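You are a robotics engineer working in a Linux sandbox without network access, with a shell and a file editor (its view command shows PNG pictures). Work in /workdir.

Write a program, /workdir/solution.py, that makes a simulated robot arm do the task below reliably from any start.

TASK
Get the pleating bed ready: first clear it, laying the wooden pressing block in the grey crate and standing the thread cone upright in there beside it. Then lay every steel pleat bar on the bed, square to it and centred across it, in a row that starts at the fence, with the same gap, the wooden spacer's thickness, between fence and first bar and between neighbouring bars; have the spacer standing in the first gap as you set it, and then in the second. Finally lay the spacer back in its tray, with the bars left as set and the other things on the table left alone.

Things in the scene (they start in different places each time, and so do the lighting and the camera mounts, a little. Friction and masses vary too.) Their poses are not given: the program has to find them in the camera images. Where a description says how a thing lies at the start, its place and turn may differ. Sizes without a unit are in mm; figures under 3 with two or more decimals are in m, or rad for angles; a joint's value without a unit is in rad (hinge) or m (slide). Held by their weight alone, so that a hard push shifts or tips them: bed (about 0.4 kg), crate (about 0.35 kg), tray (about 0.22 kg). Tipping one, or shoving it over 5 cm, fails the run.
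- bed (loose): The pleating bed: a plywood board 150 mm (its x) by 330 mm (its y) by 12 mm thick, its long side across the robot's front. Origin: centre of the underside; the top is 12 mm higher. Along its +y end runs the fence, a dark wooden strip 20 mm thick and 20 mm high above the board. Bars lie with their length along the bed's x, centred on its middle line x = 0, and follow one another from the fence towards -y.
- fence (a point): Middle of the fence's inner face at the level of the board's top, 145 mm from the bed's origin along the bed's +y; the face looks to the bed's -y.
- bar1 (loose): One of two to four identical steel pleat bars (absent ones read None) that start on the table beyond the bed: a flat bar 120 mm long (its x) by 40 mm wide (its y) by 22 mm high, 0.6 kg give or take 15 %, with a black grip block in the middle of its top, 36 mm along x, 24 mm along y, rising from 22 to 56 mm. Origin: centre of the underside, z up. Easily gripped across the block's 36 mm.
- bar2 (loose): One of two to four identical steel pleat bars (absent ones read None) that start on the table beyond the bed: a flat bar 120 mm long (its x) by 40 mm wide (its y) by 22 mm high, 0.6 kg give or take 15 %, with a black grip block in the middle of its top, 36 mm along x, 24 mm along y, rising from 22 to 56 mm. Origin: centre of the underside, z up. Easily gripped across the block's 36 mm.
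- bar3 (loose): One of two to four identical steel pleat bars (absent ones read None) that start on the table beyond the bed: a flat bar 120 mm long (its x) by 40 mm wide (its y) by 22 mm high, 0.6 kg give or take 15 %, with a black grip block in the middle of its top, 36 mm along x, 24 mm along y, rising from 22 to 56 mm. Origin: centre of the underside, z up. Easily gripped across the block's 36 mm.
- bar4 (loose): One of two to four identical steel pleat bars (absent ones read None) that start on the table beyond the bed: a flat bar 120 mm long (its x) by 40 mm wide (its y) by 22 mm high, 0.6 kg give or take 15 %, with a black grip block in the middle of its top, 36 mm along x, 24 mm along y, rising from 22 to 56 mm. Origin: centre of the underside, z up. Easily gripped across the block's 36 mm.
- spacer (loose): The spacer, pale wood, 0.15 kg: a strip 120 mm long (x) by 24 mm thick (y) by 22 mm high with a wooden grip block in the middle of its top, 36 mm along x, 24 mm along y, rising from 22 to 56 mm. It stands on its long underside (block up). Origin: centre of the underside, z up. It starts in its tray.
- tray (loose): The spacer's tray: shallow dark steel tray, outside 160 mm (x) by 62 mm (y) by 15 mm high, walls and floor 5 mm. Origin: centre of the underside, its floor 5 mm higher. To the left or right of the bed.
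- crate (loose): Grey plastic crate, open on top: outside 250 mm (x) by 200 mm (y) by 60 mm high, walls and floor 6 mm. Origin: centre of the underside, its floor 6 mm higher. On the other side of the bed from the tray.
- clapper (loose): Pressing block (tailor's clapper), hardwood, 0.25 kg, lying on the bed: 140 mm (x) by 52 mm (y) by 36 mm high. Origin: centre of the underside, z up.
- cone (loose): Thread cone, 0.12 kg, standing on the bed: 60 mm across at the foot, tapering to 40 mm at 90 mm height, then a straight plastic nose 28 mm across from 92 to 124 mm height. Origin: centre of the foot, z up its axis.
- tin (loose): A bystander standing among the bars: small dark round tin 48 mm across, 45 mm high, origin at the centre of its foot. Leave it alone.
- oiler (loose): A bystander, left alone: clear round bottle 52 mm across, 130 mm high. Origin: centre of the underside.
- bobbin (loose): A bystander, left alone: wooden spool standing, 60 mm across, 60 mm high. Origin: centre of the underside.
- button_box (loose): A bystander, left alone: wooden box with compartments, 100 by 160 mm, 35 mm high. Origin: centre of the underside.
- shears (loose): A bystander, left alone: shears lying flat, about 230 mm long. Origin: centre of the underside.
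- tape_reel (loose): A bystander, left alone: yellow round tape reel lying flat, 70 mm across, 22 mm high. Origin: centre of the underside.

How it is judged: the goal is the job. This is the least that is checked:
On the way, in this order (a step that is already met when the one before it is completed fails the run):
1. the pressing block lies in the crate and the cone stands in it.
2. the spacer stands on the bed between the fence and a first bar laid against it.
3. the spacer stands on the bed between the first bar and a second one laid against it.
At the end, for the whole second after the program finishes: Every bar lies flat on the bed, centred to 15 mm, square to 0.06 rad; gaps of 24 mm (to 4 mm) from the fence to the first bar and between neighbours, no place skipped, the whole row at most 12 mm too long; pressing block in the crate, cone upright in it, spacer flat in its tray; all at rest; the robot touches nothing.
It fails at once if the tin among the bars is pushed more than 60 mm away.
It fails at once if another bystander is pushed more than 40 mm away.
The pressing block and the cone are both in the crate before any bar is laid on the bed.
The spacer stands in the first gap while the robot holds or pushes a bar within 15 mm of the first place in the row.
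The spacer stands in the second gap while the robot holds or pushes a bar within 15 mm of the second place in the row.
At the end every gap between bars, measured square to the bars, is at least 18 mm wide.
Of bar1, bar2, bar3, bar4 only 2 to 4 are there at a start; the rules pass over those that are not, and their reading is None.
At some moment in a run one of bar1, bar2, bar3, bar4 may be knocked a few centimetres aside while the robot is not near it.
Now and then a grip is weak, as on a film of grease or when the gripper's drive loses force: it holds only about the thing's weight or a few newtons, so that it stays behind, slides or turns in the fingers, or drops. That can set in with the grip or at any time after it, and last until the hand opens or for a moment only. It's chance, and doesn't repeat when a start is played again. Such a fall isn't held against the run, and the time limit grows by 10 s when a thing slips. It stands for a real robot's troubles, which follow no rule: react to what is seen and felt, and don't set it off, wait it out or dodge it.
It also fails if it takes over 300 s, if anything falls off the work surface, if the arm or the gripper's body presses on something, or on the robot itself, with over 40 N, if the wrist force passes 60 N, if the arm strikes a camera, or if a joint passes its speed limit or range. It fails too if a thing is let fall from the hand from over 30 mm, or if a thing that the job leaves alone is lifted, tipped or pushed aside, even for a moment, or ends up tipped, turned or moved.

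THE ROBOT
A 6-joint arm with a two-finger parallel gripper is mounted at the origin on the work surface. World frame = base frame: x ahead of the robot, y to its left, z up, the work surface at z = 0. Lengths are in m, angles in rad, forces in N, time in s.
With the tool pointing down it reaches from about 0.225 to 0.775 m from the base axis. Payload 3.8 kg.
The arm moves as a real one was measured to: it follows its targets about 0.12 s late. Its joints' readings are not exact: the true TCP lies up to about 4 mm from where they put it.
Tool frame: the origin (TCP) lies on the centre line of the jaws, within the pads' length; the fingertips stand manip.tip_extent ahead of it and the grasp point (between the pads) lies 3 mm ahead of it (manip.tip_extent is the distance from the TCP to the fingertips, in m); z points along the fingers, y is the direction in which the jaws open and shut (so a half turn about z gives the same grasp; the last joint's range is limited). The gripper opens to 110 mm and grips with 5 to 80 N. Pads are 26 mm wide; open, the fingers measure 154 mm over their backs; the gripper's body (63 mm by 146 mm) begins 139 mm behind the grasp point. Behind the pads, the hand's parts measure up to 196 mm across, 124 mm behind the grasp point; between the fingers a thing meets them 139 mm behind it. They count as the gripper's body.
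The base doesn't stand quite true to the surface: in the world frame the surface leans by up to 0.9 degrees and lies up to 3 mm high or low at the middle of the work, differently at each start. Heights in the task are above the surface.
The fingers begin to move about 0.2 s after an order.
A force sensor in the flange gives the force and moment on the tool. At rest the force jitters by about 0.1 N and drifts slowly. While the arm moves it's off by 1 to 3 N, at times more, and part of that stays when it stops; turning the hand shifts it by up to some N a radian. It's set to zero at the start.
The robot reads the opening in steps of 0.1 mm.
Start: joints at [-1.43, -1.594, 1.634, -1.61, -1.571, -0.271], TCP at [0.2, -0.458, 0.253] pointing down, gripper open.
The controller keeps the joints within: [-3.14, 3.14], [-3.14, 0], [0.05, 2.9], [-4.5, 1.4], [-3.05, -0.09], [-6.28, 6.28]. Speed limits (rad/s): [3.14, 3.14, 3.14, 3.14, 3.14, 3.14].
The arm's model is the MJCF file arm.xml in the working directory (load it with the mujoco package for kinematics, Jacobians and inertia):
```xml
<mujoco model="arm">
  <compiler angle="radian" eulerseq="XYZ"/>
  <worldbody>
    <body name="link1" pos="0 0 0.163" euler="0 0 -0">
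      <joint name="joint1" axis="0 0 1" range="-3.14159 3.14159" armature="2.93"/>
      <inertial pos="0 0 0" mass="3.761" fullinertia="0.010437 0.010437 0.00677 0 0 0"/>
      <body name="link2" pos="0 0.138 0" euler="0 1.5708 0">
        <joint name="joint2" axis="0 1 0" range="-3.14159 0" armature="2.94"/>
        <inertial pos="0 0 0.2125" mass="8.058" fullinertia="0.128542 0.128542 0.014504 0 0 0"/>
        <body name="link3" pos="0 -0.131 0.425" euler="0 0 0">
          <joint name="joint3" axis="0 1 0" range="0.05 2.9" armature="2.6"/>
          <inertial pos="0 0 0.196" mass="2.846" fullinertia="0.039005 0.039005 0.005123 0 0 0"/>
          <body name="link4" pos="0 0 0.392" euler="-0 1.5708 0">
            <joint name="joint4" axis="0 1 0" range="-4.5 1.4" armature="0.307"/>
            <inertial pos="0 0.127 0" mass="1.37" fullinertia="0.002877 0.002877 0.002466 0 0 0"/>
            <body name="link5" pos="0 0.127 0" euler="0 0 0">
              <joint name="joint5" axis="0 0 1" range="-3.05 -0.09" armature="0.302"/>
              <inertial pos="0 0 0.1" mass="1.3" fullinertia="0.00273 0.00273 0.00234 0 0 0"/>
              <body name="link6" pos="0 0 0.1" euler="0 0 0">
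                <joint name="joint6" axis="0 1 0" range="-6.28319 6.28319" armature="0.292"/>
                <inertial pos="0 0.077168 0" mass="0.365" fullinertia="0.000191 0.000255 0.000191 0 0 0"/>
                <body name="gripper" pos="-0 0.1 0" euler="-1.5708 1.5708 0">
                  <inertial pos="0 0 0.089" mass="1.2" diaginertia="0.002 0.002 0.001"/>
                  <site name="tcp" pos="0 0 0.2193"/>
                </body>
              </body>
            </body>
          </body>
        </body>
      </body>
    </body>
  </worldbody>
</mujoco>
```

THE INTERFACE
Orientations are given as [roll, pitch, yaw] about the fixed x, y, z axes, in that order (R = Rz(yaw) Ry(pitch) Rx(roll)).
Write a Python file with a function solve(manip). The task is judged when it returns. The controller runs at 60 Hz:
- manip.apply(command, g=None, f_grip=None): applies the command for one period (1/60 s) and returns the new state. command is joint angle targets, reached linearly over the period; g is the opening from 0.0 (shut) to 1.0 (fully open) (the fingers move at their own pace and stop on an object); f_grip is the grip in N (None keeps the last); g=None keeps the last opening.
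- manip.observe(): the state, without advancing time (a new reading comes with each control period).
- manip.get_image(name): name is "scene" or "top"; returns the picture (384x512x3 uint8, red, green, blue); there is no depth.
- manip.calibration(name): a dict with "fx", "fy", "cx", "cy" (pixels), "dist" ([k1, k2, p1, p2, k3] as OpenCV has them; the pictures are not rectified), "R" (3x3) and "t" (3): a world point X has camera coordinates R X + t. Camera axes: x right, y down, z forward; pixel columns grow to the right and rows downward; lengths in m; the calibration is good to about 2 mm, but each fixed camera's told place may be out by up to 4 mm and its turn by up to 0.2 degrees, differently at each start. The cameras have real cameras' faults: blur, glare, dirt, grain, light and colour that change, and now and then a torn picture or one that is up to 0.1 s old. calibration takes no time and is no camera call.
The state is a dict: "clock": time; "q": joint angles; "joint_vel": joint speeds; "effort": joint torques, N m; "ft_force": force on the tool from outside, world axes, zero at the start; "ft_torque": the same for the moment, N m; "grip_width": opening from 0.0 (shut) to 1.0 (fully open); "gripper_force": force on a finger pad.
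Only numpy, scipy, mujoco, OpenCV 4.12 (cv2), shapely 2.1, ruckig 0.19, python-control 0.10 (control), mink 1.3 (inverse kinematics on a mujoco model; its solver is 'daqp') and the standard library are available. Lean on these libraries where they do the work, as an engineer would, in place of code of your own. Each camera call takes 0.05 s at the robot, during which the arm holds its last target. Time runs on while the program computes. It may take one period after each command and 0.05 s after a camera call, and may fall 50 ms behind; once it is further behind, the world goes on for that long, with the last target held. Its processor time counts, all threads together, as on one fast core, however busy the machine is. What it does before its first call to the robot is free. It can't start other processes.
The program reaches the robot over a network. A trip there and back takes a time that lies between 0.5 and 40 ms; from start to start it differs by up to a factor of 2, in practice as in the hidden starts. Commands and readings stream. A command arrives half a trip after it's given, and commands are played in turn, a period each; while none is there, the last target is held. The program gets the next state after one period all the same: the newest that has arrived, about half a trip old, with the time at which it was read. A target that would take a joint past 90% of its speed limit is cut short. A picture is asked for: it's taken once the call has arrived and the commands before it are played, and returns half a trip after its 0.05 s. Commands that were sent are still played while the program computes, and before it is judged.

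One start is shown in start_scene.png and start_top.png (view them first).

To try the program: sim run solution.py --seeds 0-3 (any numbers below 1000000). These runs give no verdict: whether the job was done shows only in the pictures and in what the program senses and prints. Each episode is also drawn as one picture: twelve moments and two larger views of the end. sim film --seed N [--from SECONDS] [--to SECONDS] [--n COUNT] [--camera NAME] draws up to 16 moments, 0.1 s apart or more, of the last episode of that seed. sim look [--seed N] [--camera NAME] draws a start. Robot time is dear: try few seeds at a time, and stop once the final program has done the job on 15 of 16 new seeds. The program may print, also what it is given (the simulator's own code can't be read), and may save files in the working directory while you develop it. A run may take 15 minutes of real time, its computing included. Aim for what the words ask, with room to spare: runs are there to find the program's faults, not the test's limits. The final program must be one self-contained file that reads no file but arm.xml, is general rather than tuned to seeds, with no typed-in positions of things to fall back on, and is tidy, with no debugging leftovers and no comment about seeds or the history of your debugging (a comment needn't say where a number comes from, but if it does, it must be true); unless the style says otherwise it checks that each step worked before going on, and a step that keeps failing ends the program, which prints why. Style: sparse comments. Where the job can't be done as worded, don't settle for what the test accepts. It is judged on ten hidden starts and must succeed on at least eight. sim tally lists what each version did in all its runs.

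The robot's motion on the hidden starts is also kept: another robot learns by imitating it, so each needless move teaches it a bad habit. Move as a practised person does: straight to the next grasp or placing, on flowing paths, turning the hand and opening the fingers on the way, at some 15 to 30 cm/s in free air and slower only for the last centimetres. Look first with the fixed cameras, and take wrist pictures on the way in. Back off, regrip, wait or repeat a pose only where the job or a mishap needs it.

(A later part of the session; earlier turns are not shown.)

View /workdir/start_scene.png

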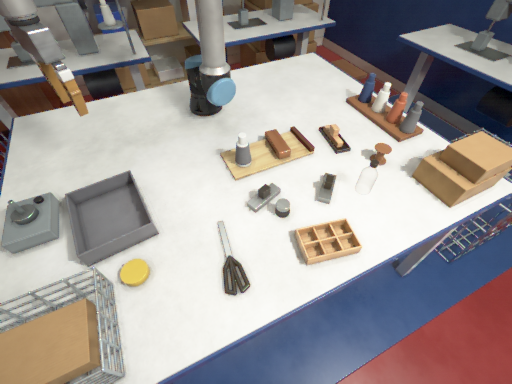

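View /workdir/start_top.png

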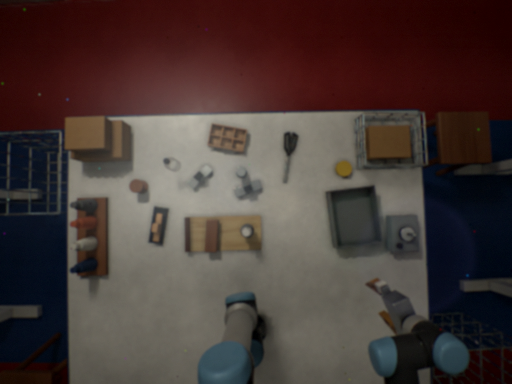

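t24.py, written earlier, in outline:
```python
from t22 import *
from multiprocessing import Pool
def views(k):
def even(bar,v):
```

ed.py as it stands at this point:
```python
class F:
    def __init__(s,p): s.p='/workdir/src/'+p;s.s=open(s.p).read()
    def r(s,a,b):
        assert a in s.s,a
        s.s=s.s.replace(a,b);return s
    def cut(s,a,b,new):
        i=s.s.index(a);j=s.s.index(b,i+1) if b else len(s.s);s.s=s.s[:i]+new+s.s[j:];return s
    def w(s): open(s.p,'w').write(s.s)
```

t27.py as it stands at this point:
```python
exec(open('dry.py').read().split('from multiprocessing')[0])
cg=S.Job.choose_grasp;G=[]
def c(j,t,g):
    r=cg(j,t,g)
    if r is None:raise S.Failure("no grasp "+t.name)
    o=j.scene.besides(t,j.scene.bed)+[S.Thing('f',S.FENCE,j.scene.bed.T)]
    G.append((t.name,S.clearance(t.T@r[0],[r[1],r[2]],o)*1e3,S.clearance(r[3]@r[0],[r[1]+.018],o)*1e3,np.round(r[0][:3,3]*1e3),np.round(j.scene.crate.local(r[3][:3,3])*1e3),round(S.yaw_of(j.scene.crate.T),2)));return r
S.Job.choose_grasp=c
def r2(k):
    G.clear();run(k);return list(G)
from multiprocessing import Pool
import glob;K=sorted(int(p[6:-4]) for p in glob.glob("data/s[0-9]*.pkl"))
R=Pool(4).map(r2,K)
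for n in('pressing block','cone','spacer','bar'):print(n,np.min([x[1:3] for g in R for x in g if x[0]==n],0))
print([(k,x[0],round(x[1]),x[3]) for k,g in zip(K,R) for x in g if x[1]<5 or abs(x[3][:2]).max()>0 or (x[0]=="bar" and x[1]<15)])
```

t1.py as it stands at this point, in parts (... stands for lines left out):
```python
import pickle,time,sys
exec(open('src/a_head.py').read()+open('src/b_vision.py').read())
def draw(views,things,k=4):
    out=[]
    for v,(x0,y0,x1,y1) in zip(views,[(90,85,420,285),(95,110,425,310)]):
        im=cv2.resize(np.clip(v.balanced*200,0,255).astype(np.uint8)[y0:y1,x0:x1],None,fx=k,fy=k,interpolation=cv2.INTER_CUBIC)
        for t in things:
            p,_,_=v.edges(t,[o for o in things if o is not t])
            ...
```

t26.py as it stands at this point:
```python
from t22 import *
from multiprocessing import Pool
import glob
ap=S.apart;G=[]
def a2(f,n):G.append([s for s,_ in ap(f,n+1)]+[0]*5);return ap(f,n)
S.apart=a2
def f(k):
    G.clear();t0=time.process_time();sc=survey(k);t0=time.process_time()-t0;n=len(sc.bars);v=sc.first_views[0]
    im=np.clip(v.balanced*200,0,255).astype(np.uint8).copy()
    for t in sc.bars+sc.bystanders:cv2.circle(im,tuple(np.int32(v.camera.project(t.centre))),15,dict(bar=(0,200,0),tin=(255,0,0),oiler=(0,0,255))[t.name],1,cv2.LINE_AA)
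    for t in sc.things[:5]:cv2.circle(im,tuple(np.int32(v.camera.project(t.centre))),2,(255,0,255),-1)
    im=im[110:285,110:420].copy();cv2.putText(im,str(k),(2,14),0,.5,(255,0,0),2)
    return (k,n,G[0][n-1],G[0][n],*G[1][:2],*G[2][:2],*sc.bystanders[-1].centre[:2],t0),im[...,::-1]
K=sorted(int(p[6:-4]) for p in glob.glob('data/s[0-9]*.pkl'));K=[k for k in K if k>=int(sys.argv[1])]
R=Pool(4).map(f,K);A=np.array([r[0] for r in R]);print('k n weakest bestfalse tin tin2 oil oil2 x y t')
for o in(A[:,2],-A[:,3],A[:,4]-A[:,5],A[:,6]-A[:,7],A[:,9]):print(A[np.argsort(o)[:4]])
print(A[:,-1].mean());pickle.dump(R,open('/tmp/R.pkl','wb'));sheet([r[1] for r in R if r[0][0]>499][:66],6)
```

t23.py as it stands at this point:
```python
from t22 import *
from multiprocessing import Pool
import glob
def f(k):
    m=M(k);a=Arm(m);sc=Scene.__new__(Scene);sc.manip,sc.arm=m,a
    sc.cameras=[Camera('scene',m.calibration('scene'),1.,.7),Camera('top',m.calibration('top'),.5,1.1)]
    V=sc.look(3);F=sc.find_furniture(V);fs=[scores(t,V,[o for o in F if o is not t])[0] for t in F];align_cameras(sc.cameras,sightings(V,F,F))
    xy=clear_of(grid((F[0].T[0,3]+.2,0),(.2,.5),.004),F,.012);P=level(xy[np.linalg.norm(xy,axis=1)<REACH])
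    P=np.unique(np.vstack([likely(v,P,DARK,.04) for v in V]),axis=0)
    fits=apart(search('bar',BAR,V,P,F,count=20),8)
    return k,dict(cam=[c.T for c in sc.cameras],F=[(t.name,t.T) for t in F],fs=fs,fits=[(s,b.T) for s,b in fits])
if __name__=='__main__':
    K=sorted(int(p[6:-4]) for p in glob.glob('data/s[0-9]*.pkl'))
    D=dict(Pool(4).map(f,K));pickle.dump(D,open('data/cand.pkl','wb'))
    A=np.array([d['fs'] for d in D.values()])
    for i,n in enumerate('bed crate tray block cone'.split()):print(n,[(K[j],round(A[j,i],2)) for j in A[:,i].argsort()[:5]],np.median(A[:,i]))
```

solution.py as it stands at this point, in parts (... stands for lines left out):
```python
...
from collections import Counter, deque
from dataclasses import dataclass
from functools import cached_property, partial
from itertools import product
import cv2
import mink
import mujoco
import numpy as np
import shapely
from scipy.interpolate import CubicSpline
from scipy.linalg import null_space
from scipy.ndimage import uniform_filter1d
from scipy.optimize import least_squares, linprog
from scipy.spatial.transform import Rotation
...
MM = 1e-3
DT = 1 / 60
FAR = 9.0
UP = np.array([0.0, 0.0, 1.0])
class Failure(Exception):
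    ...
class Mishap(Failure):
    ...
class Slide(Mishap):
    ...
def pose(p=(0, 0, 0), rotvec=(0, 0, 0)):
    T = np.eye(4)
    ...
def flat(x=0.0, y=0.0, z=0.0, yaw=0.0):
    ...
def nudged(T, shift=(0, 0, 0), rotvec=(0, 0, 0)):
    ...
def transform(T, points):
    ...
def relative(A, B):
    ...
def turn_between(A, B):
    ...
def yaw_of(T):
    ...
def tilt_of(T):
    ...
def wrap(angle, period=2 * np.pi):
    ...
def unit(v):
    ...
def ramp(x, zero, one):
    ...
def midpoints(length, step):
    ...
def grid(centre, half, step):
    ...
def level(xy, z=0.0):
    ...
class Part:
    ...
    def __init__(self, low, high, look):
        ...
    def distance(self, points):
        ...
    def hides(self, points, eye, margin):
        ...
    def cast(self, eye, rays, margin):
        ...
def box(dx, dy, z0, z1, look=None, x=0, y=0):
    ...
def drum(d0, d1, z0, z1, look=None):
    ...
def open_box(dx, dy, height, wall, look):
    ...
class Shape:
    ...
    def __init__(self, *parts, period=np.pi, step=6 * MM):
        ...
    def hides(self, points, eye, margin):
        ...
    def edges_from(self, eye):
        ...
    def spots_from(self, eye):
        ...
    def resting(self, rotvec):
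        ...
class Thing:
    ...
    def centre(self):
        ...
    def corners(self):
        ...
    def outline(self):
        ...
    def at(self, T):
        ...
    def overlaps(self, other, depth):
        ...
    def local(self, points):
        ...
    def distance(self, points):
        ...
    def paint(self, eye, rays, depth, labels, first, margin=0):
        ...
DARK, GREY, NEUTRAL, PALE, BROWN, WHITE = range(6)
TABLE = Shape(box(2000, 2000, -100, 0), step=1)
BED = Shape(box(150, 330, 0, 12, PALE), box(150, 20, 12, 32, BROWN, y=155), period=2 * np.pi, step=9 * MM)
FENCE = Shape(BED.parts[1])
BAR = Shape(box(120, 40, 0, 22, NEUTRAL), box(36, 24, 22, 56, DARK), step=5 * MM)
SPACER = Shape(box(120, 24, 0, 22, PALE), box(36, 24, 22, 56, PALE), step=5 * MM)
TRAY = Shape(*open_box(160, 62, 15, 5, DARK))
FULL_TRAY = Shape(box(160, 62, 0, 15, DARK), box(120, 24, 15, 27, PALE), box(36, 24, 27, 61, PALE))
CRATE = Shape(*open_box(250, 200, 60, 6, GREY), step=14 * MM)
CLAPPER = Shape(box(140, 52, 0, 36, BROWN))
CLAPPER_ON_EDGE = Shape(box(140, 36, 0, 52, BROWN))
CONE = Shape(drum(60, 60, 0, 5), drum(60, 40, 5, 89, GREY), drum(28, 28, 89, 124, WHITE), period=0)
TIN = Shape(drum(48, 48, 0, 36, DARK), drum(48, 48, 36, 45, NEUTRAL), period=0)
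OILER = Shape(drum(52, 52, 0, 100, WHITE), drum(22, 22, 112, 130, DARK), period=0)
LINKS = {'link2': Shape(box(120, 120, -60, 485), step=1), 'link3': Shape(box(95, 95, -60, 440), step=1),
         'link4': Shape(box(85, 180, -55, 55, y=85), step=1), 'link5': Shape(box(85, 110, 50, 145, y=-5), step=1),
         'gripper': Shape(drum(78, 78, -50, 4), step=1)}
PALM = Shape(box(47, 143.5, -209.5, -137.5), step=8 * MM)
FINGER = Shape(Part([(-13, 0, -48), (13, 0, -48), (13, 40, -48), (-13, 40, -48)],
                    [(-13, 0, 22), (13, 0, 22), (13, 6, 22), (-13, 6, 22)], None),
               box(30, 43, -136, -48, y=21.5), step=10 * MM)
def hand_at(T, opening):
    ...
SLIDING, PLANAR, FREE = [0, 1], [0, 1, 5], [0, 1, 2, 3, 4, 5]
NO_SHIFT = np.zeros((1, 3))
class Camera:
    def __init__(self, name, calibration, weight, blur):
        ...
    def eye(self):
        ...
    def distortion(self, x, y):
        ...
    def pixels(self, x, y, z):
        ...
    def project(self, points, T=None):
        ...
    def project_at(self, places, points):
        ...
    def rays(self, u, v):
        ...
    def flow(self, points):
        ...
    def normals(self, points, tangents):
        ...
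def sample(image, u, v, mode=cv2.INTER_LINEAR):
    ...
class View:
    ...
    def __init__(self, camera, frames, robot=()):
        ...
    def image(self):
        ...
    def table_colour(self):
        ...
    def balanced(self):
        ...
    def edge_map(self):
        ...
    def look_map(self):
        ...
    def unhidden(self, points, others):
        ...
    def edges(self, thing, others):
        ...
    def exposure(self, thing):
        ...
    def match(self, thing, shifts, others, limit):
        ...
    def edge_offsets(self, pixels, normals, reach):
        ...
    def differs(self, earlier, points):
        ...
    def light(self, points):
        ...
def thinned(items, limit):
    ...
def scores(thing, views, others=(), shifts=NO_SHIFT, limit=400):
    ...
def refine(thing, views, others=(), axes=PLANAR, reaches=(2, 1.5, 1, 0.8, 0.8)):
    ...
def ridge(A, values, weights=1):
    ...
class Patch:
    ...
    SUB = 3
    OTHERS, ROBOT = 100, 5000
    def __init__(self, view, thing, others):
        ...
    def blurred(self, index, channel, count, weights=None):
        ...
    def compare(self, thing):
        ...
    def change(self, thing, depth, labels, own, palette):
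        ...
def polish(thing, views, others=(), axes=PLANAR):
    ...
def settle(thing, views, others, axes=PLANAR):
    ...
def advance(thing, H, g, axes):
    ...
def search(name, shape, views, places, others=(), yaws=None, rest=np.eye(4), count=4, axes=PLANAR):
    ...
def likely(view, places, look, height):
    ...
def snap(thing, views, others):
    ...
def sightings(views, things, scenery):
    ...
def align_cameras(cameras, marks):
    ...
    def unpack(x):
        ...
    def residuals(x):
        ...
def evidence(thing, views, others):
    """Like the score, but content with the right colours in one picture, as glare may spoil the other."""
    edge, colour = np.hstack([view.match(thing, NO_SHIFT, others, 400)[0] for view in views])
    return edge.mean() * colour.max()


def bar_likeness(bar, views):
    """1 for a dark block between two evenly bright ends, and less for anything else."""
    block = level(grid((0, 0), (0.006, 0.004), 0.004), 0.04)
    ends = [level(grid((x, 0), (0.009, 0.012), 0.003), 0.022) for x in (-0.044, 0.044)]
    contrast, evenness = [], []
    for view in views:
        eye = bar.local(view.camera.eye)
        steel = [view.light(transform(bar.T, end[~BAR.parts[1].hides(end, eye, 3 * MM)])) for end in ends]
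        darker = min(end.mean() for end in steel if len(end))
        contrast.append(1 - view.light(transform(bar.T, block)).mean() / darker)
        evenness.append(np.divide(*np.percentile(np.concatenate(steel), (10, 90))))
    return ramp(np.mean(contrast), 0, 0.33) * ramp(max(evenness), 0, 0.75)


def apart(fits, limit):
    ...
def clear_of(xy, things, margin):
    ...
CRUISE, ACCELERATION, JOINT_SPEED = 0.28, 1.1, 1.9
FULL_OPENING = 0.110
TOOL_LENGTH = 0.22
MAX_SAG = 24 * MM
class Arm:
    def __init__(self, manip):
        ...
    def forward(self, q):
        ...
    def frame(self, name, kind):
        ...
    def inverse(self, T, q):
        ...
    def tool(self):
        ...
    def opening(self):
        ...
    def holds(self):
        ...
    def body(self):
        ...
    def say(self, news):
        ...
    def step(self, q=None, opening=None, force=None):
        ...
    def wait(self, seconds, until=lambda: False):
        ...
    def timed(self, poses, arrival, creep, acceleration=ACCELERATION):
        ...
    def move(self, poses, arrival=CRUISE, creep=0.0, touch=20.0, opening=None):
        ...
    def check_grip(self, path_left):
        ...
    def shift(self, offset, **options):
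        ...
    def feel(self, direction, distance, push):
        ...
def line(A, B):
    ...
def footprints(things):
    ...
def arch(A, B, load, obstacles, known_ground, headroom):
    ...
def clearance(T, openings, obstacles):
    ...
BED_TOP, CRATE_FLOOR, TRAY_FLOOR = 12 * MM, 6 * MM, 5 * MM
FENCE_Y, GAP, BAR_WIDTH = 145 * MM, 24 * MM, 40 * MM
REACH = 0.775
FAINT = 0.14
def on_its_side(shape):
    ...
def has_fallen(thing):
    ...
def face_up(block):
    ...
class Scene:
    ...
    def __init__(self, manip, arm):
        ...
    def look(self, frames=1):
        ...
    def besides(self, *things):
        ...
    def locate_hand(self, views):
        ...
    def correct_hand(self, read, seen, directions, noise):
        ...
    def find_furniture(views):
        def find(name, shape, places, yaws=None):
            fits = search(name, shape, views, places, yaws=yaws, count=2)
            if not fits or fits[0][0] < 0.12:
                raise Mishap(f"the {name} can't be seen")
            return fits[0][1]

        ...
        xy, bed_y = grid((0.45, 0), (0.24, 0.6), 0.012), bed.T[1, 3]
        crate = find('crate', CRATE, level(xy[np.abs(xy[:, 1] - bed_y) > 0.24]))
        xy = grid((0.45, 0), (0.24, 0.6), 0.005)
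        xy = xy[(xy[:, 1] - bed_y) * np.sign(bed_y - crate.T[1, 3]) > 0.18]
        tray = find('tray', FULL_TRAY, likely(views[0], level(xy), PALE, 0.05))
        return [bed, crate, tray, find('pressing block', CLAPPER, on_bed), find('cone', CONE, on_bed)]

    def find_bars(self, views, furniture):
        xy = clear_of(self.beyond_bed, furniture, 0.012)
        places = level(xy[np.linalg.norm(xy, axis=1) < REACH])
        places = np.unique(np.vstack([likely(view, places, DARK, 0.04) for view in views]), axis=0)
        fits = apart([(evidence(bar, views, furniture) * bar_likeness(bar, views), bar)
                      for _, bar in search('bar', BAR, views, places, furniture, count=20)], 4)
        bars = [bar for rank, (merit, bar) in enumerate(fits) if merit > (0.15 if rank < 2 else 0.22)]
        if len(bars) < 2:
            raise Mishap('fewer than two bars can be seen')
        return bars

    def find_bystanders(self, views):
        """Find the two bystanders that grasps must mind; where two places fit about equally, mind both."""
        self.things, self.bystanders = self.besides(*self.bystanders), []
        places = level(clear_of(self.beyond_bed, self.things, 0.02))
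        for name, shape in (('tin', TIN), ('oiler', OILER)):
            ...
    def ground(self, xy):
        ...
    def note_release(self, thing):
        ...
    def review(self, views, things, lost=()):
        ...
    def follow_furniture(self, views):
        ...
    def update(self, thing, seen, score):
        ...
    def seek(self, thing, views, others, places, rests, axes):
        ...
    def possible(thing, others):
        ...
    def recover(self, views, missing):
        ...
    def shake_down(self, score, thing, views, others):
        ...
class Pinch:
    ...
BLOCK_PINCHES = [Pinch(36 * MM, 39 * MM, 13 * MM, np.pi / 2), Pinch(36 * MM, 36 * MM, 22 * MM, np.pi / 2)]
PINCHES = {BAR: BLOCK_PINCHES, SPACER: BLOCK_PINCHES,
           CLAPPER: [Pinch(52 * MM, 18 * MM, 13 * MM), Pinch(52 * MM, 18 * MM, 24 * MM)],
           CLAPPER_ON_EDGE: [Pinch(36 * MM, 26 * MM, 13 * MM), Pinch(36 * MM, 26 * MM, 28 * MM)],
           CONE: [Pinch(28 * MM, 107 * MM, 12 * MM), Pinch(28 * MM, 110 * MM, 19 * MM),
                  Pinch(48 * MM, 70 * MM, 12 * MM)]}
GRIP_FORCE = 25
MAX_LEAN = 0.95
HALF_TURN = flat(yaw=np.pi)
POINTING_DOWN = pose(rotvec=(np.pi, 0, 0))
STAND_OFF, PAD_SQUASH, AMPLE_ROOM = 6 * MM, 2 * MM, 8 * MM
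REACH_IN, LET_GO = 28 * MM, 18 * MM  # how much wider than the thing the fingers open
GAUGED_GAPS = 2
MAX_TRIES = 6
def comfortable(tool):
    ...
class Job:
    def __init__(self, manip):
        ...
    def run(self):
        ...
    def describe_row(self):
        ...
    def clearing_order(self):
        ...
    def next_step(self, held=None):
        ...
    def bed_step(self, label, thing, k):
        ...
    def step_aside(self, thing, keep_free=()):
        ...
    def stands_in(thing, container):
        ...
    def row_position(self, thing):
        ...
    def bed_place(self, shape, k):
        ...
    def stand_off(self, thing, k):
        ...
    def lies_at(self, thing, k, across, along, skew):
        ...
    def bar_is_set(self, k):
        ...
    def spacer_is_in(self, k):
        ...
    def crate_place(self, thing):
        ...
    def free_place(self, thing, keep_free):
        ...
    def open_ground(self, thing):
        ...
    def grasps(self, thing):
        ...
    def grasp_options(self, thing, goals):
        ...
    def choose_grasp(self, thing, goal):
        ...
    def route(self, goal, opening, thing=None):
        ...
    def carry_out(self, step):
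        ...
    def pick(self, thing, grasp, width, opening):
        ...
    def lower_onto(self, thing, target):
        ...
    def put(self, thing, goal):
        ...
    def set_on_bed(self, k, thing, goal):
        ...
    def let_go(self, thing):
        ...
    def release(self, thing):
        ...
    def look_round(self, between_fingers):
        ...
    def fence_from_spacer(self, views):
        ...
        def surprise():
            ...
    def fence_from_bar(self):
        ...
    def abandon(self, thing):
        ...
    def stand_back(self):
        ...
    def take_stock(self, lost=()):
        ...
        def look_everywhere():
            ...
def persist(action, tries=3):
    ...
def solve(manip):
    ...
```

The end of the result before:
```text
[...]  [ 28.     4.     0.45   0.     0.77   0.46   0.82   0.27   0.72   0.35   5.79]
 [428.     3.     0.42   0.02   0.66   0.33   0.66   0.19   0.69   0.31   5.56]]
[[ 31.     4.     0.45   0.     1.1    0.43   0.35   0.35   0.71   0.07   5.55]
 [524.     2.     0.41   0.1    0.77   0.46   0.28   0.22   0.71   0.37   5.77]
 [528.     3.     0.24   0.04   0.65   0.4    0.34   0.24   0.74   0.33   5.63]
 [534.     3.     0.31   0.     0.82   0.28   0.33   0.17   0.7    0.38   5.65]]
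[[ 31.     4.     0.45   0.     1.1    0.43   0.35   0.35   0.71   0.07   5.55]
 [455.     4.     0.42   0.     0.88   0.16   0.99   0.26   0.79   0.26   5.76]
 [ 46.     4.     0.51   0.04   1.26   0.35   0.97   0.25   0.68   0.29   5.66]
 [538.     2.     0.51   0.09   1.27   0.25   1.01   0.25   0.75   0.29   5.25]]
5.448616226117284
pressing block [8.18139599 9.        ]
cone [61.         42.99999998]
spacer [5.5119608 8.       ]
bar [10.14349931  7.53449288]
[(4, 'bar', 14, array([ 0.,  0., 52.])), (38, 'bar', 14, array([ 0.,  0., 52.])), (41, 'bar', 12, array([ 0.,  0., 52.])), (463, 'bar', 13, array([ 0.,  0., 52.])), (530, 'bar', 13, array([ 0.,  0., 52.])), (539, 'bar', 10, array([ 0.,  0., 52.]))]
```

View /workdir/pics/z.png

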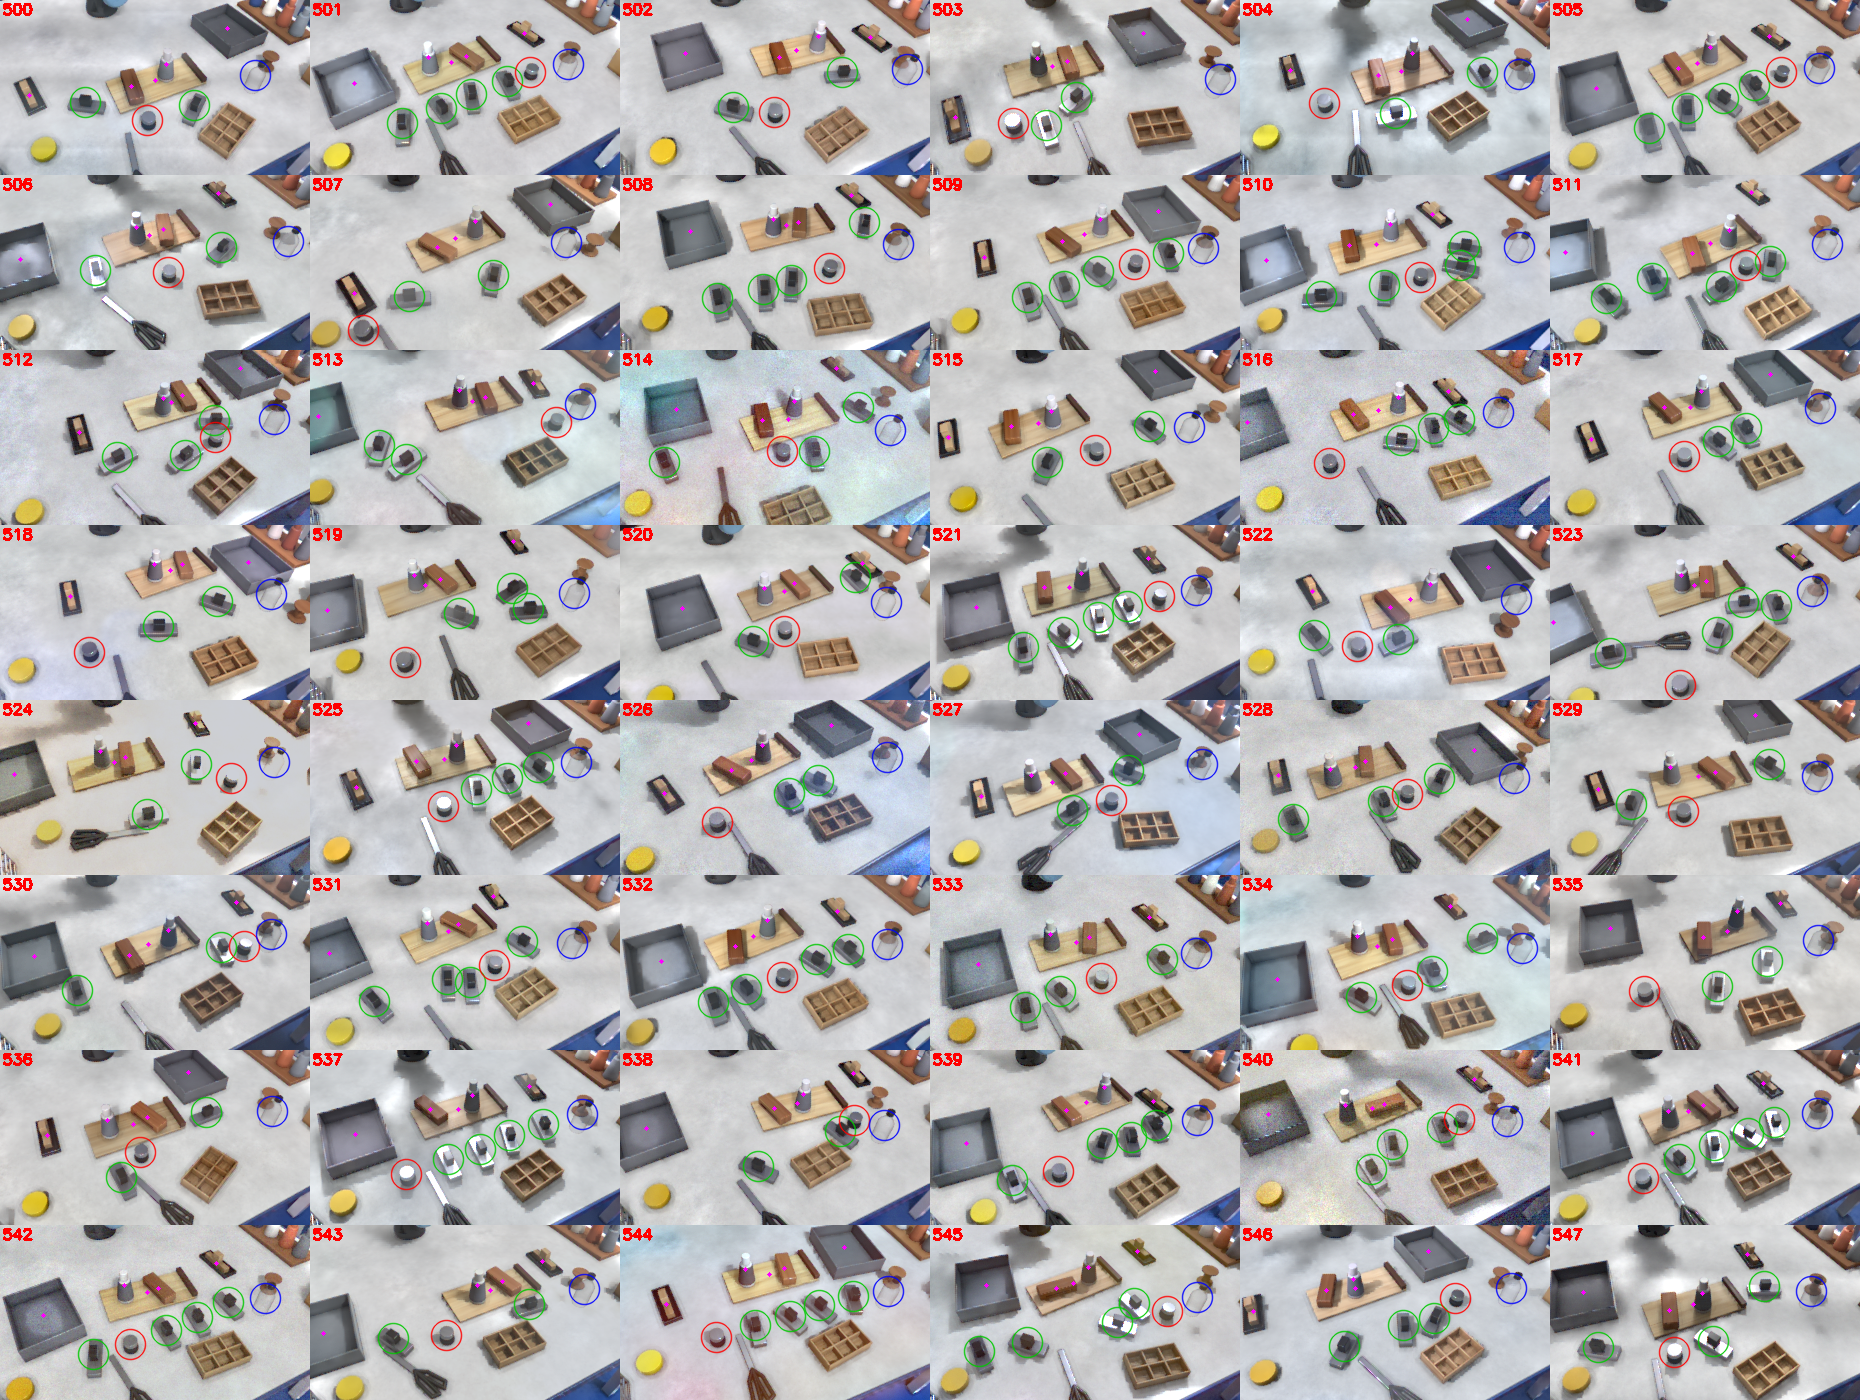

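```bash
cd /workdir && export OMP_NUM_THREADS=1 OPENBLAS_NUM_THREADS=1; python t23.py >/dev/null; cat > t28.py <<'E'
from t24 import *
N={r[0][0]:r[0][1] for r in pickle.load(open('/tmp/R.pkl','rb'))};N[429]=4
def feat(bar,V,F):
    block=level(grid((0,0),(.006,.004),.004),.04);ends=[level(grid((x,0),(.009,.012),.003),.022) for x in(-.044,.044)];o=[]
    for v in V:
        eye=bar.local(v.camera.eye);st=[v.light(transform(bar.T,e[~BAR.parts[1].hides(e,eye,3*MM)])) for e in ends]
        o.append([*v.match(bar,NO_SHIFT,F,400)[0].ravel(),1-v.light(transform(bar.T,block)).mean()/min(e.mean() for e in st if len(e)),np.divide(*np.percentile(np.concatenate(st),(10,90)))])
    return o
def f(k):
    V,F=views(k);R=[];mer=lambda b:evidence(b,V,F)*bar_likeness(b,V);true=None
    for off in(.2,.18,.182):
        xy=clear_of(grid((F[0].T[0,3]+off,off-.18),(.22,.5),.004),F,.012);P=level(xy[np.linalg.norm(xy,axis=1)<REACH])
        P=np.unique(np.vstack([likely(v,P,DARK,.04) for v in V]),axis=0)
        B=[b for _,b in apart([(mer(b),b) for _,b in search('bar',BAR,V,P,F,count=20)],7)];Sn=[snap(b,V,F) for b in B];St=[settle(b,V,F) for b in B]
        true=true or [b for _,b in apart([(mer(b),b) for b in B+Sn+St],N[k])]
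        for t in true:
            if min(np.linalg.norm(t.centre-b.centre) for b in B)>.015:print('lost',k,off)
        for c in zip(B,Sn,St):
            d=[min(np.linalg.norm(t.centre-b.centre) for t in true) for b in c];R.append((k,d,[feat(b,V,F) for b in c]))
    return R
R=sum(Pool(4).map(f,list(D)),[]);pickle.dump(R,open('data/f2.pkl','wb'))
E
python t28.py; cat > t29.py <<'E'
import pickle,numpy as np
np.set_printoptions(precision=2,suppress=True,linewidth=200)
k,d,X=map(np.array,zip(*pickle.load(open('data/f2.pkl','rb'))));y=d[:,0]<.015;R=lambda x,a,b:np.clip((x-a)/(b-a),0,1)
e,col,c,v=np.moveaxis(X,-1,0)
cur=e.mean(2)*col.max(2)*R(c.mean(2),0,.33)*R(v.max(2),0,.75)
for m,o in((y,cur[:,0]),(~y,-cur[:,0])):
    for i in [i for i in np.argsort(o) if m[i]][:9]:print(k[i],y[i],d[i]*1e3,cur[i],X[i,0].T.ravel())
per=e*(.3+.7*col)*R(c,0,.35)*R(v,0,.75)
for n,f in dict(cur=cur,soft=e.mean(2)*R(col.max(2),0,.7)*R(c.mean(2),0,.33)*R(v.max(2),0,.75),cmax=e.mean(2)*R(col.max(2),0,.7)*R(c.max(2),0,.45)*R(v.max(2),0,.75),
   cmax2=e.mean(2)*R(col.max(2),0,.7)*R(c.max(2),0,.45)*R(v.max(2),0,.8)*R(e.min(2),0,.2),permax=per.max(2),permean=per.mean(2)).items():
    for w,g in(('raw',f[:,0]),('snap',f[:,:2].max(1)),('all',f.max(1))):print(n,w,np.sort(g[y])[:7],np.sort(g[~y])[::-1][:7])
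E
python t29.py
```

```text
528 True [0.65 0.63 0.01] [0.24 0.24 0.24] [ 0.7  -0.    0.99  0.    0.45  0.01  0.92  1.  ]
528 True [0.31 0.48 0.  ] [0.24 0.24 0.24] [ 0.7  -0.    0.99  0.    0.46  0.01  0.92  1.  ]
528 True [0.31 0.48 0.  ] [0.24 0.24 0.24] [ 0.7  -0.    0.99  0.    0.46  0.01  0.92  1.  ]
0 True [1.34 0.71 0.42] [0.26 0.26 0.26] [0.43 0.28 0.73 0.51 0.68 0.31 0.99 0.86]
0 True [2.8  1.95 0.  ] [0.26 0.26 0.27] [0.39 0.33 0.74 0.55 0.71 0.3  0.98 0.81]
0 True [2.8  1.95 0.  ] [0.26 0.26 0.27] [0.39 0.33 0.74 0.55 0.71 0.3  0.98 0.81]
429 True [2.01 0.3  0.  ] [0.29 0.3  0.3 ] [0.53 0.37 0.65 0.23 0.55 0.11 0.98 0.98]
429 True [2.01 0.3  0.  ] [0.29 0.3  0.3 ] [0.53 0.37 0.65 0.23 0.55 0.11 0.98 0.98]
429 True [0.38 0.35 0.01] [0.3 0.3 0.3] [0.6  0.35 0.68 0.23 0.5  0.11 0.98 0.98]
0 False [116.96 117.01 116.39] [0.17 0.18 0.14] [0.26 0.15 0.86 0.62 0.51 0.29 0.78 0.58]
0 False [117.49 117.23 117.05] [0.17 0.17 0.15] [0.27 0.13 0.86 0.61 0.51 0.26 0.83 0.57]
439 False [145.27 141.75 142.19] [0.17 0.18 0.18] [0.15 0.28 0.84 0.89 0.61 0.35 0.68 0.44]
45 False [205.94 205.21 208.51] [0.17 0.16 0.16] [0.29 0.18 0.82 0.45 0.35 0.27 0.64 0.71]
45 False [205.94 205.21 208.51] [0.17 0.16 0.16] [0.29 0.18 0.82 0.45 0.35 0.27 0.64 0.71]
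504 False [74.68 73.39 72.47] [0.17 0.15 0.11] [0.22 0.24 0.73 0.15 0.56 0.24 0.66 0.86]
503 False [84.89 85.07 86.33] [0.16 0.15 0.16] [0.25 0.15 0.81 0.31 0.7  0.31 0.92 0.94]
439 False [153.05 154.27 167.32] [0.16 0.16 0.  ] [0.16 0.27 0.78 0.67 0.77 0.03 0.71 0.49]
1 False [101.11 103.95 100.51] [0.16 0.16 0.13] [0.18 0.2  0.85 0.66 0.57 0.18 0.73 0.49]
cur raw [0.24 0.24 0.24 0.26 0.26 0.26 0.29] [0.17 0.17 0.17 0.17 0.17 0.17 0.16]
cur snap [0.24 0.24 0.24 0.26 0.26 0.26 0.3 ] [0.18 0.18 0.18 0.17 0.17 0.17 0.17]
cur all [0.24 0.24 0.24 0.26 0.27 0.27 0.3 ] [0.18 0.18 0.18 0.17 0.17 0.17 0.17]
soft raw [0.24 0.25 0.25 0.32 0.32 0.33 0.34] [0.23 0.2  0.2  0.2  0.2  0.2  0.2 ]
soft snap [0.25 0.25 0.25 0.33 0.34 0.34 0.34] [0.23 0.21 0.21 0.2  0.2  0.2  0.2 ]
soft all [0.25 0.25 0.25 0.34 0.34 0.34 0.35] [0.23 0.21 0.21 0.2  0.2  0.2  0.2 ]
cmax raw [0.32 0.32 0.35 0.35 0.35 0.35 0.35] [0.23 0.22 0.22 0.22 0.22 0.21 0.2 ]
cmax snap [0.33 0.35 0.35 0.35 0.35 0.35 0.35] [0.23 0.23 0.23 0.22 0.22 0.22 0.22]
cmax all [0.35 0.35 0.35 0.35 0.35 0.35 0.36] [0.24 0.24 0.24 0.24 0.24 0.23 0.23]
cmax2 raw [0.   0.   0.   0.26 0.32 0.32 0.32] [0.23 0.2  0.2  0.19 0.18 0.18 0.18]
cmax2 snap [0.   0.   0.   0.31 0.33 0.35 0.35] [0.23 0.2  0.2  0.19 0.19 0.18 0.18]
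cmax2 all [0.   0.   0.   0.33 0.35 0.35 0.35] [0.24 0.24 0.23 0.23 0.23 0.22 0.2 ]
permax raw [0.1  0.12 0.13 0.24 0.24 0.24 0.29] [0.27 0.27 0.26 0.26 0.25 0.25 0.25]
permax snap [0.1  0.12 0.13 0.24 0.24 0.24 0.31] [0.27 0.27 0.26 0.26 0.26 0.26 0.26]
permax all [0.11 0.12 0.13 0.24 0.24 0.24 0.31] [0.27 0.27 0.27 0.26 0.26 0.26 0.26]
permean raw [0.09 0.09 0.11 0.21 0.21 0.21 0.22] [0.15 0.15 0.15 0.15 0.14 0.14 0.13]
permean snap [0.09 0.1  0.11 0.21 0.21 0.21 0.22] [0.17 0.17 0.17 0.15 0.15 0.15 0.15]
permean all [0.09 0.1  0.11 0.21 0.21 0.21 0.22] [0.17 0.17 0.17 0.15 0.15 0.15 0.15]
```

```bash
cd /workdir && export OMP_NUM_THREADS=1 OPENBLAS_NUM_THREADS=1; cat > t30.py <<'E'
from t24 import *
se=S.search
def s2(n,sh,V,P,*a,**k):
    r=se(n,sh,V,P,*a,**k)
    if n=='bar':
        print(len(P),P.min(0))
        for s,b in r[:12]:print('%.2f ev %.2f like %.2f'%(s,evidence(b,V,a[0]),bar_likeness(b,V)),b.centre*1e3,'%.2f'%yaw_of(b.T),'snap %.2f'%evidence(snap(b,V,a[0]),V,a[0]))
    return r
S.search=s2;sc=survey(429);print([T[:2,3]*1e3 for s,T in D[429]['fits'][:5]])
E
python t30.py
```

```text
1838 [ 0.43 -0.45  0.  ]
0.65 ev 0.67 like 0.89 [ 667.79 -229.25   28.  ] 2.71 snap 0.67
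0.54 ev 0.57 like 1.00 [669.69 232.1   28.  ] 2.79 snap 0.57
0.48 ev 0.50 like 0.94 [ 684.4  -236.81   28.  ] 2.71 snap 0.67
0.40 ev 0.38 like 1.00 [659.88 114.28  28.  ] 2.91 snap 0.38
0.33 ev 0.34 like 0.00 [ 651.23 -221.46   28.  ] 2.72 snap 0.66
0.32 ev 0.34 like 1.00 [681.32 227.69  28.  ] 2.78 snap 0.57
0.30 ev 0.31 like 0.00 [ 700.58 -244.34   28.  ] 2.71 snap 0.47
0.22 ev 0.21 like 1.00 [675.85 101.82  28.  ] 2.75 snap 0.32
0.19 ev 0.19 like 0.53 [654.26 237.87  28.  ] 2.79 snap 0.56
0.19 ev 0.17 like 0.67 [645.49 117.62  28.  ] 2.91 snap 0.37
0.18 ev 0.20 like 0.00 [ 571.62 -435.3    28.  ] 2.09 snap 0.21
0.17 ev 0.20 like 1.00 [655.03  -6.91  28.  ] -0.01 snap 0.32
[array([ 667.79, -229.25]), array([669.69, 232.1 ]), array([659.88, 114.28]), array([655.07,   1.79]), array([ 571.62, -435.3 ])]
```

```bash
cd /workdir && export OMP_NUM_THREADS=1 OPENBLAS_NUM_THREADS=1; cp /tmp/R.pkl /tmp/R0.pkl; python - <<'E'
from ed import F
(F('b_vision.py').r('return edge.mean() * colour.max()','return edge.mean() * ramp(colour.max(), 0, 0.7)')
.r('ramp(np.mean(contrast), 0, 0.33)','ramp(max(contrast), 0, 0.45)').w())
(F('d_job.py').cut('    def find_bars','        if len(bars) < 2:','''    def find_bars(self, views, furniture):
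        def rated(bar):
            return evidence(bar, views, furniture) * bar_likeness(bar, views), bar

        xy = clear_of(self.beyond_bed, furniture, 0.012)
        places = level(xy[np.linalg.norm(xy, axis=1) < REACH])
        places = np.unique(np.vstack([likely(view, places, DARK, z) for view in views for z in (0.03, 0.05)]), axis=0)
        fits = apart([rated(bar) for _, bar in search('bar', BAR, views, places, furniture, count=24)], 8)
        fits = apart(fits + [rated(snap(bar, views, furniture)) for _, bar in fits], 4)
        bars = [bar for rank, (merit, bar) in enumerate(fits) if merit > (0.2 if rank < 2 else 0.28)]
''').w())
E
cat src/[a-d]_*.py > solution.py; sed -i 's/G.clear();t0=time.process_time();sc=survey(k);/G.clear();t0=time.process_time();sc=survey(k);G.pop(0);/' t26.py; python t26.py 0; python -c "
import pickle
a,b=[{r[0][0]:r[0][1] for r in pickle.load(open(f,'rb'))} for f in('/tmp/R0.pkl','/tmp/R.pkl')];print(len(a),[(k,a[k],b[k]) for k in a if a[k]!=b[k]])"; python t27.py
```

```text
k n weakest bestfalse tin tin2 oil oil2 x y t
[[528.     3.     0.35   0.07   0.65   0.42   0.34   0.27   0.74   0.33   6.41]
 [ 13.     3.     0.35   0.12   1.05   0.48   0.77   0.19   0.7    0.38   6.32]
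 [  0.     4.     0.36   0.2    1.12   0.47   0.71   0.29   0.72   0.32   6.34]
 [ 37.     4.     0.37   0.05   1.38   0.52   0.45   0.26   0.69   0.31   7.04]]
[[ 34.     4.     0.44   0.24   1.2    0.44   0.94   0.2    0.73   0.32   6.51]
 [427.     2.     0.5    0.22   1.12   0.61   0.9    0.23   0.72   0.33   5.77]
 [439.     2.     0.5    0.22   1.38   0.61   0.86   0.22   0.69   0.35   6.23]
 [404.     2.     0.61   0.22   1.29   0.56   0.69   0.28   0.71   0.35   5.96]]
[[521.     4.     0.54   0.17   0.72   0.49   0.75   0.22   0.72   0.35   7.01]
 [528.     3.     0.35   0.07   0.65   0.42   0.34   0.27   0.74   0.33   6.41]
 [524.     2.     0.46   0.14   0.77   0.48   0.33   0.25   0.71   0.37   5.97]
 [ 28.     4.     0.45   0.1    0.8    0.49   0.89   0.23   0.72   0.35   6.29]]
[[ 31.     4.     0.47   0.14   1.1    0.46   0.4    0.36   0.71   0.07   6.43]
 [528.     3.     0.35   0.07   0.65   0.42   0.34   0.27   0.74   0.33   6.41]
 [524.     2.     0.46   0.14   0.77   0.48   0.33   0.25   0.71   0.37   5.97]
 [534.     3.     0.38   0.04   0.82   0.35   0.37   0.19   0.7    0.38   6.04]]
[[ 31.     4.     0.47   0.14   1.1    0.46   0.4    0.36   0.71   0.07   6.43]
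 [455.     4.     0.43   0.     0.88   0.19   1.02   0.27   0.79   0.26   6.41]
 [ 46.     4.     0.53   0.1    1.32   0.43   1.     0.28   0.68   0.29   6.02]
 [538.     2.     0.51   0.12   1.27   0.3    1.04   0.27   0.75   0.29   6.36]]
6.063955713839504
162 [(429, 3, 4)]
pressing block [8.18139599 9.        ]
cone [61.         42.99999998]
spacer [5.60757258 8.        ]
bar [10.12903533  7.54544366]
[(4, 'bar', 14, array([ 0.,  0., 52.])), (38, 'bar', 14, array([ 0.,  0., 52.])), (41, 'bar', 12, array([ 0.,  0., 52.])), (463, 'bar', 13, array([ 0.,  0., 52.])), (530, 'bar', 13, array([ 0.,  0., 52.])), (539, 'bar', 10, array([ 0.,  0., 52.]))]
```

```bash
cd /workdir && export OMP_NUM_THREADS=1 OPENBLAS_NUM_THREADS=1; cat > t31.py <<'E'
from t24 import *
def f(k):
    sc=survey(k);v=sc.first_views[0];b=min(sc.bars,key=sc.usual.get)
    return [(sc.usual[t],crop(v,t.centre,[t],z,h,'%d %.2f'%(k,sc.usual[t]),False)) for t,z,h in((sc.spacer,4,30),(sc.clapper,4,30),(sc.cone,4,30),(b,4,30),(sc.bed,2,60),(sc.crate,2,60))]
R=Pool(4).map(f,list(D));sheet([im for i in range(6) for _,im in sorted((r[i] for r in R),key=lambda x:x[0])[:7]],7)
E
python t31.py
```

View /workdir/pics/z.png

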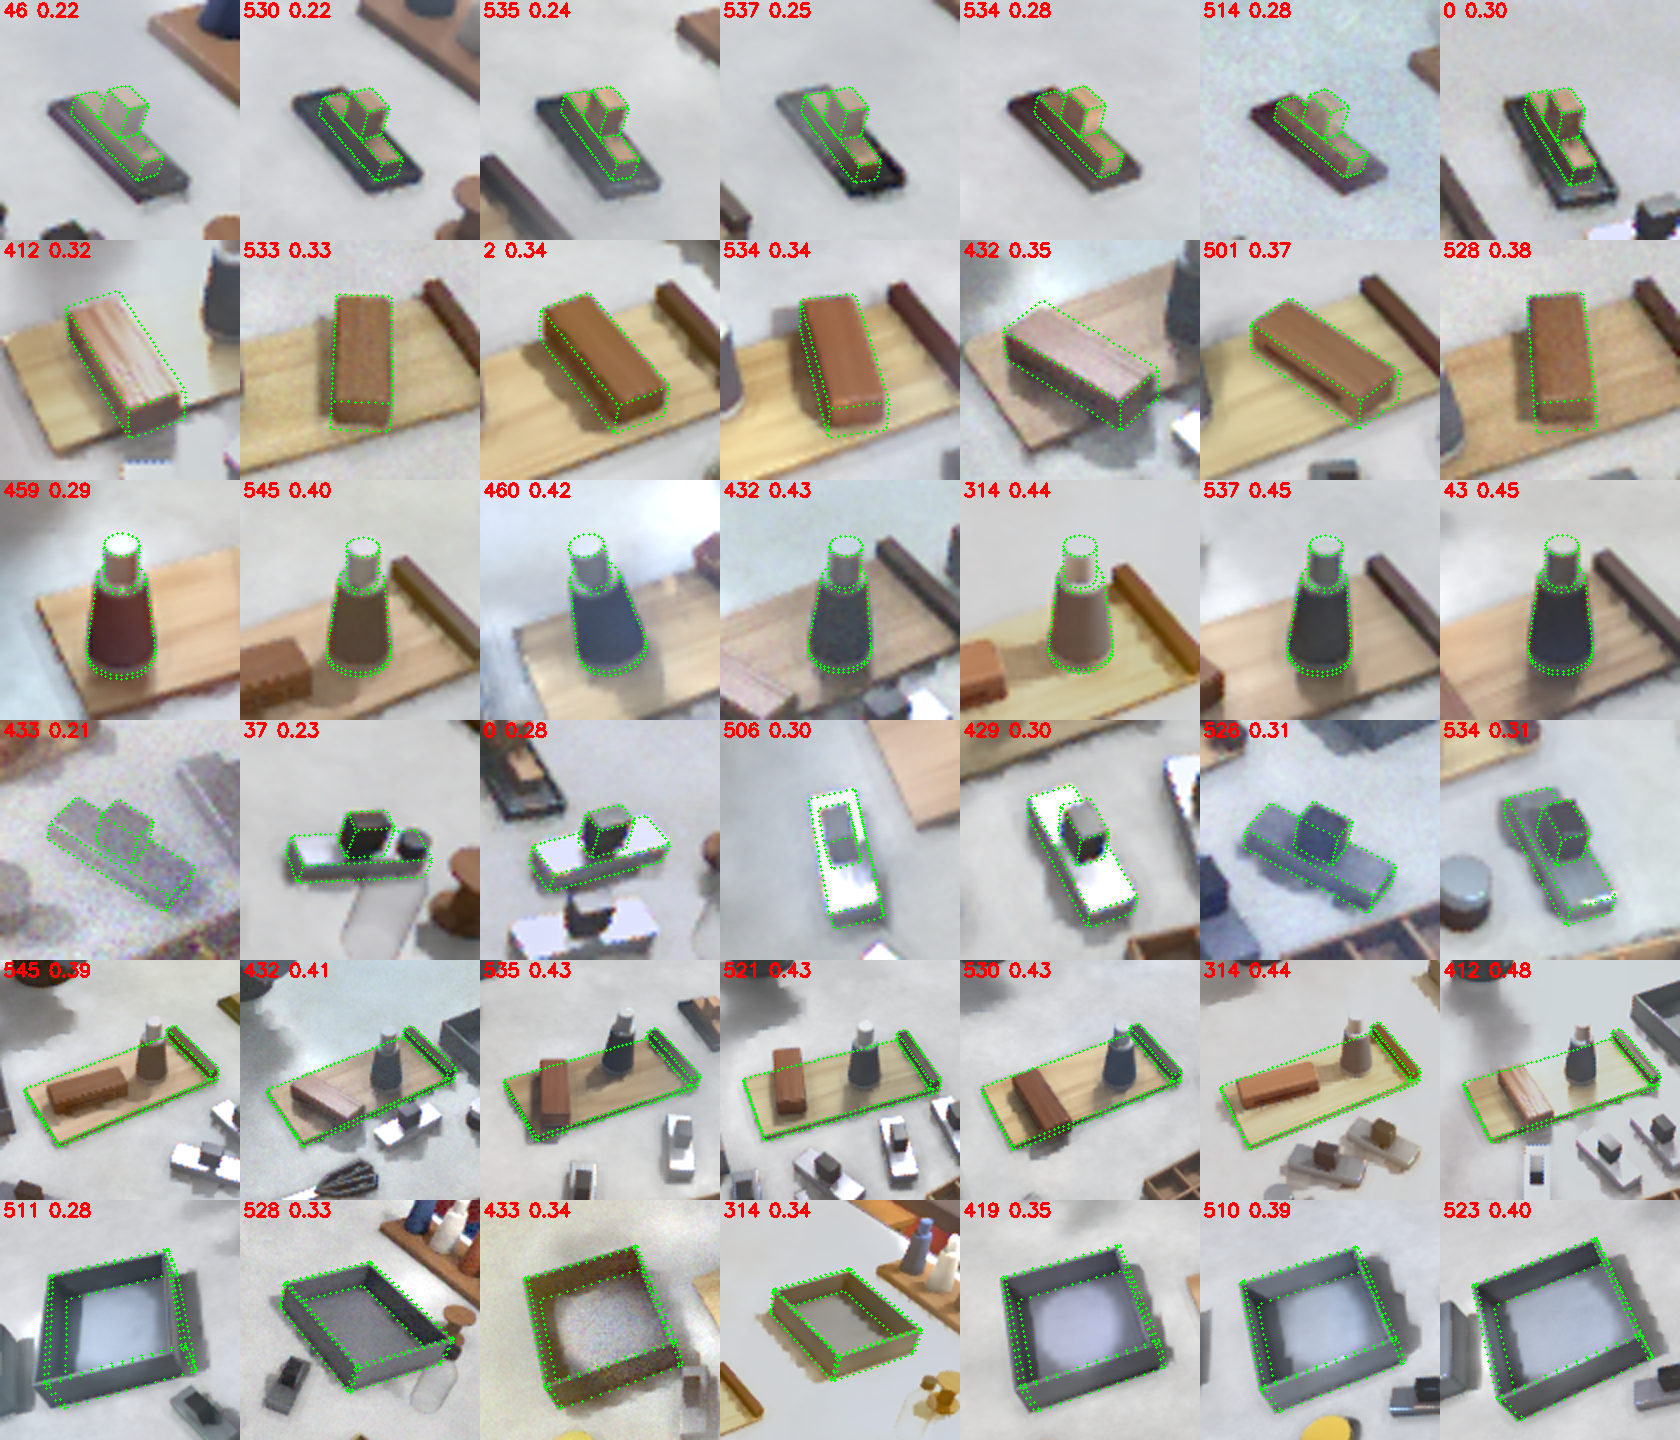

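```bash
cd /workdir && export OMP_NUM_THREADS=1 OPENBLAS_NUM_THREADS=1; python - <<'E'
from ed import F
(F('d_job.py').r('''            fits = search(name, shape, views, places, yaws=yaws, count=2)
''','''            fits = search(name, shape, views, places, yaws=yaws, count=3)
            for _, rough in fits[:1]:
                nearby = level(grid(rough.T[:2, 3], 0.032, 0.004), rough.T[2, 3])
                turns = yaw_of(rough.T) + np.linspace(-0.08, 0.08, 5)
                fits = apart(fits + search(name, shape, views, nearby, yaws=turns, count=1), 1)
''').w())
E
cat src/[a-d]_*.py > solution.py; cp data/cand.pkl /tmp/cand0.pkl; python t23.py; python - <<'E'
import pickle,numpy as np
a,b=[pickle.load(open(f,'rb')) for f in('/tmp/cand0.pkl','data/cand.pkl')]
for k in a:
    for (n,A),(_,B),s,t in zip(a[k]['F'],b[k]['F'],a[k]['fs'],b[k]['fs']):
        d=np.linalg.norm((A-B)[:3,3])*1e3
        if d>3:print(k,n,round(d,1),round(s,2),round(t,2))
E
cp /tmp/R.pkl /tmp/R0.pkl; python t26.py 0 | sed -n '1,9p;22p'; python -c "
import pickle
a,b=[{r[0][0]:r[0][1] for r in pickle.load(open(f,'rb'))} for f in('/tmp/R0.pkl','/tmp/R.pkl')];print(len(a),[(k,a[k],b[k]) for k in a if a[k]!=b[k]])"; python t19.py | grep -vc tray; awk 'length>120' solution.py
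```

```text
bed [(521, np.float64(0.34)), (545, np.float64(0.36)), (432, np.float64(0.4)), (535, np.float64(0.41)), (530, np.float64(0.41))] 0.6251996905918975
crate [(510, np.float64(0.3)), (528, np.float64(0.34)), (433, np.float64(0.36)), (314, np.float64(0.36)), (460, np.float64(0.38))] 0.550123741867623
tray [(545, np.float64(0.28)), (459, np.float64(0.29)), (46, np.float64(0.3)), (521, np.float64(0.31)), (537, np.float64(0.32))] 0.5080419740928691
block [(533, np.float64(0.31)), (432, np.float64(0.31)), (501, np.float64(0.32)), (412, np.float64(0.33)), (2, np.float64(0.35))] 0.5225085226000292
cone [(459, np.float64(0.3)), (460, np.float64(0.39)), (545, np.float64(0.4)), (547, np.float64(0.41)), (43, np.float64(0.42))] 0.5859543498802495
25 crate 4.5 0.37 0.4
47 crate 3.4 0.48 0.52
419 crate 6.3 0.32 0.41
436 crate 3.0 0.63 0.63
450 crate 4.0 0.53 0.55
458 crate 3.7 0.38 0.41
511 crate 12.3 0.28 0.41
535 crate 3.9 0.58 0.58
547 crate 3.8 0.39 0.59
k n weakest bestfalse tin tin2 oil oil2 x y t
[[0.   4.   0.   0.   0.32 0.   0.39 0.   0.72 0.32 5.93]
 [1.   2.   0.   0.   0.45 0.   0.49 0.   0.7  0.32 5.51]
 [2.   3.   0.   0.   0.58 0.   0.35 0.   0.72 0.35 6.03]
 [3.   4.   0.   0.   0.4  0.   0.57 0.   0.71 0.34 6.1 ]]
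[[0.   4.   0.   0.   0.32 0.   0.39 0.   0.72 0.32 5.93]
 [1.   2.   0.   0.   0.45 0.   0.49 0.   0.7  0.32 5.51]
 [2.   3.   0.   0.   0.58 0.   0.35 0.   0.72 0.35 6.03]
 [3.   4.   0.   0.   0.4  0.   0.57 0.   0.71 0.34 6.1 ]]
5.527737648833333
162 []
0
```

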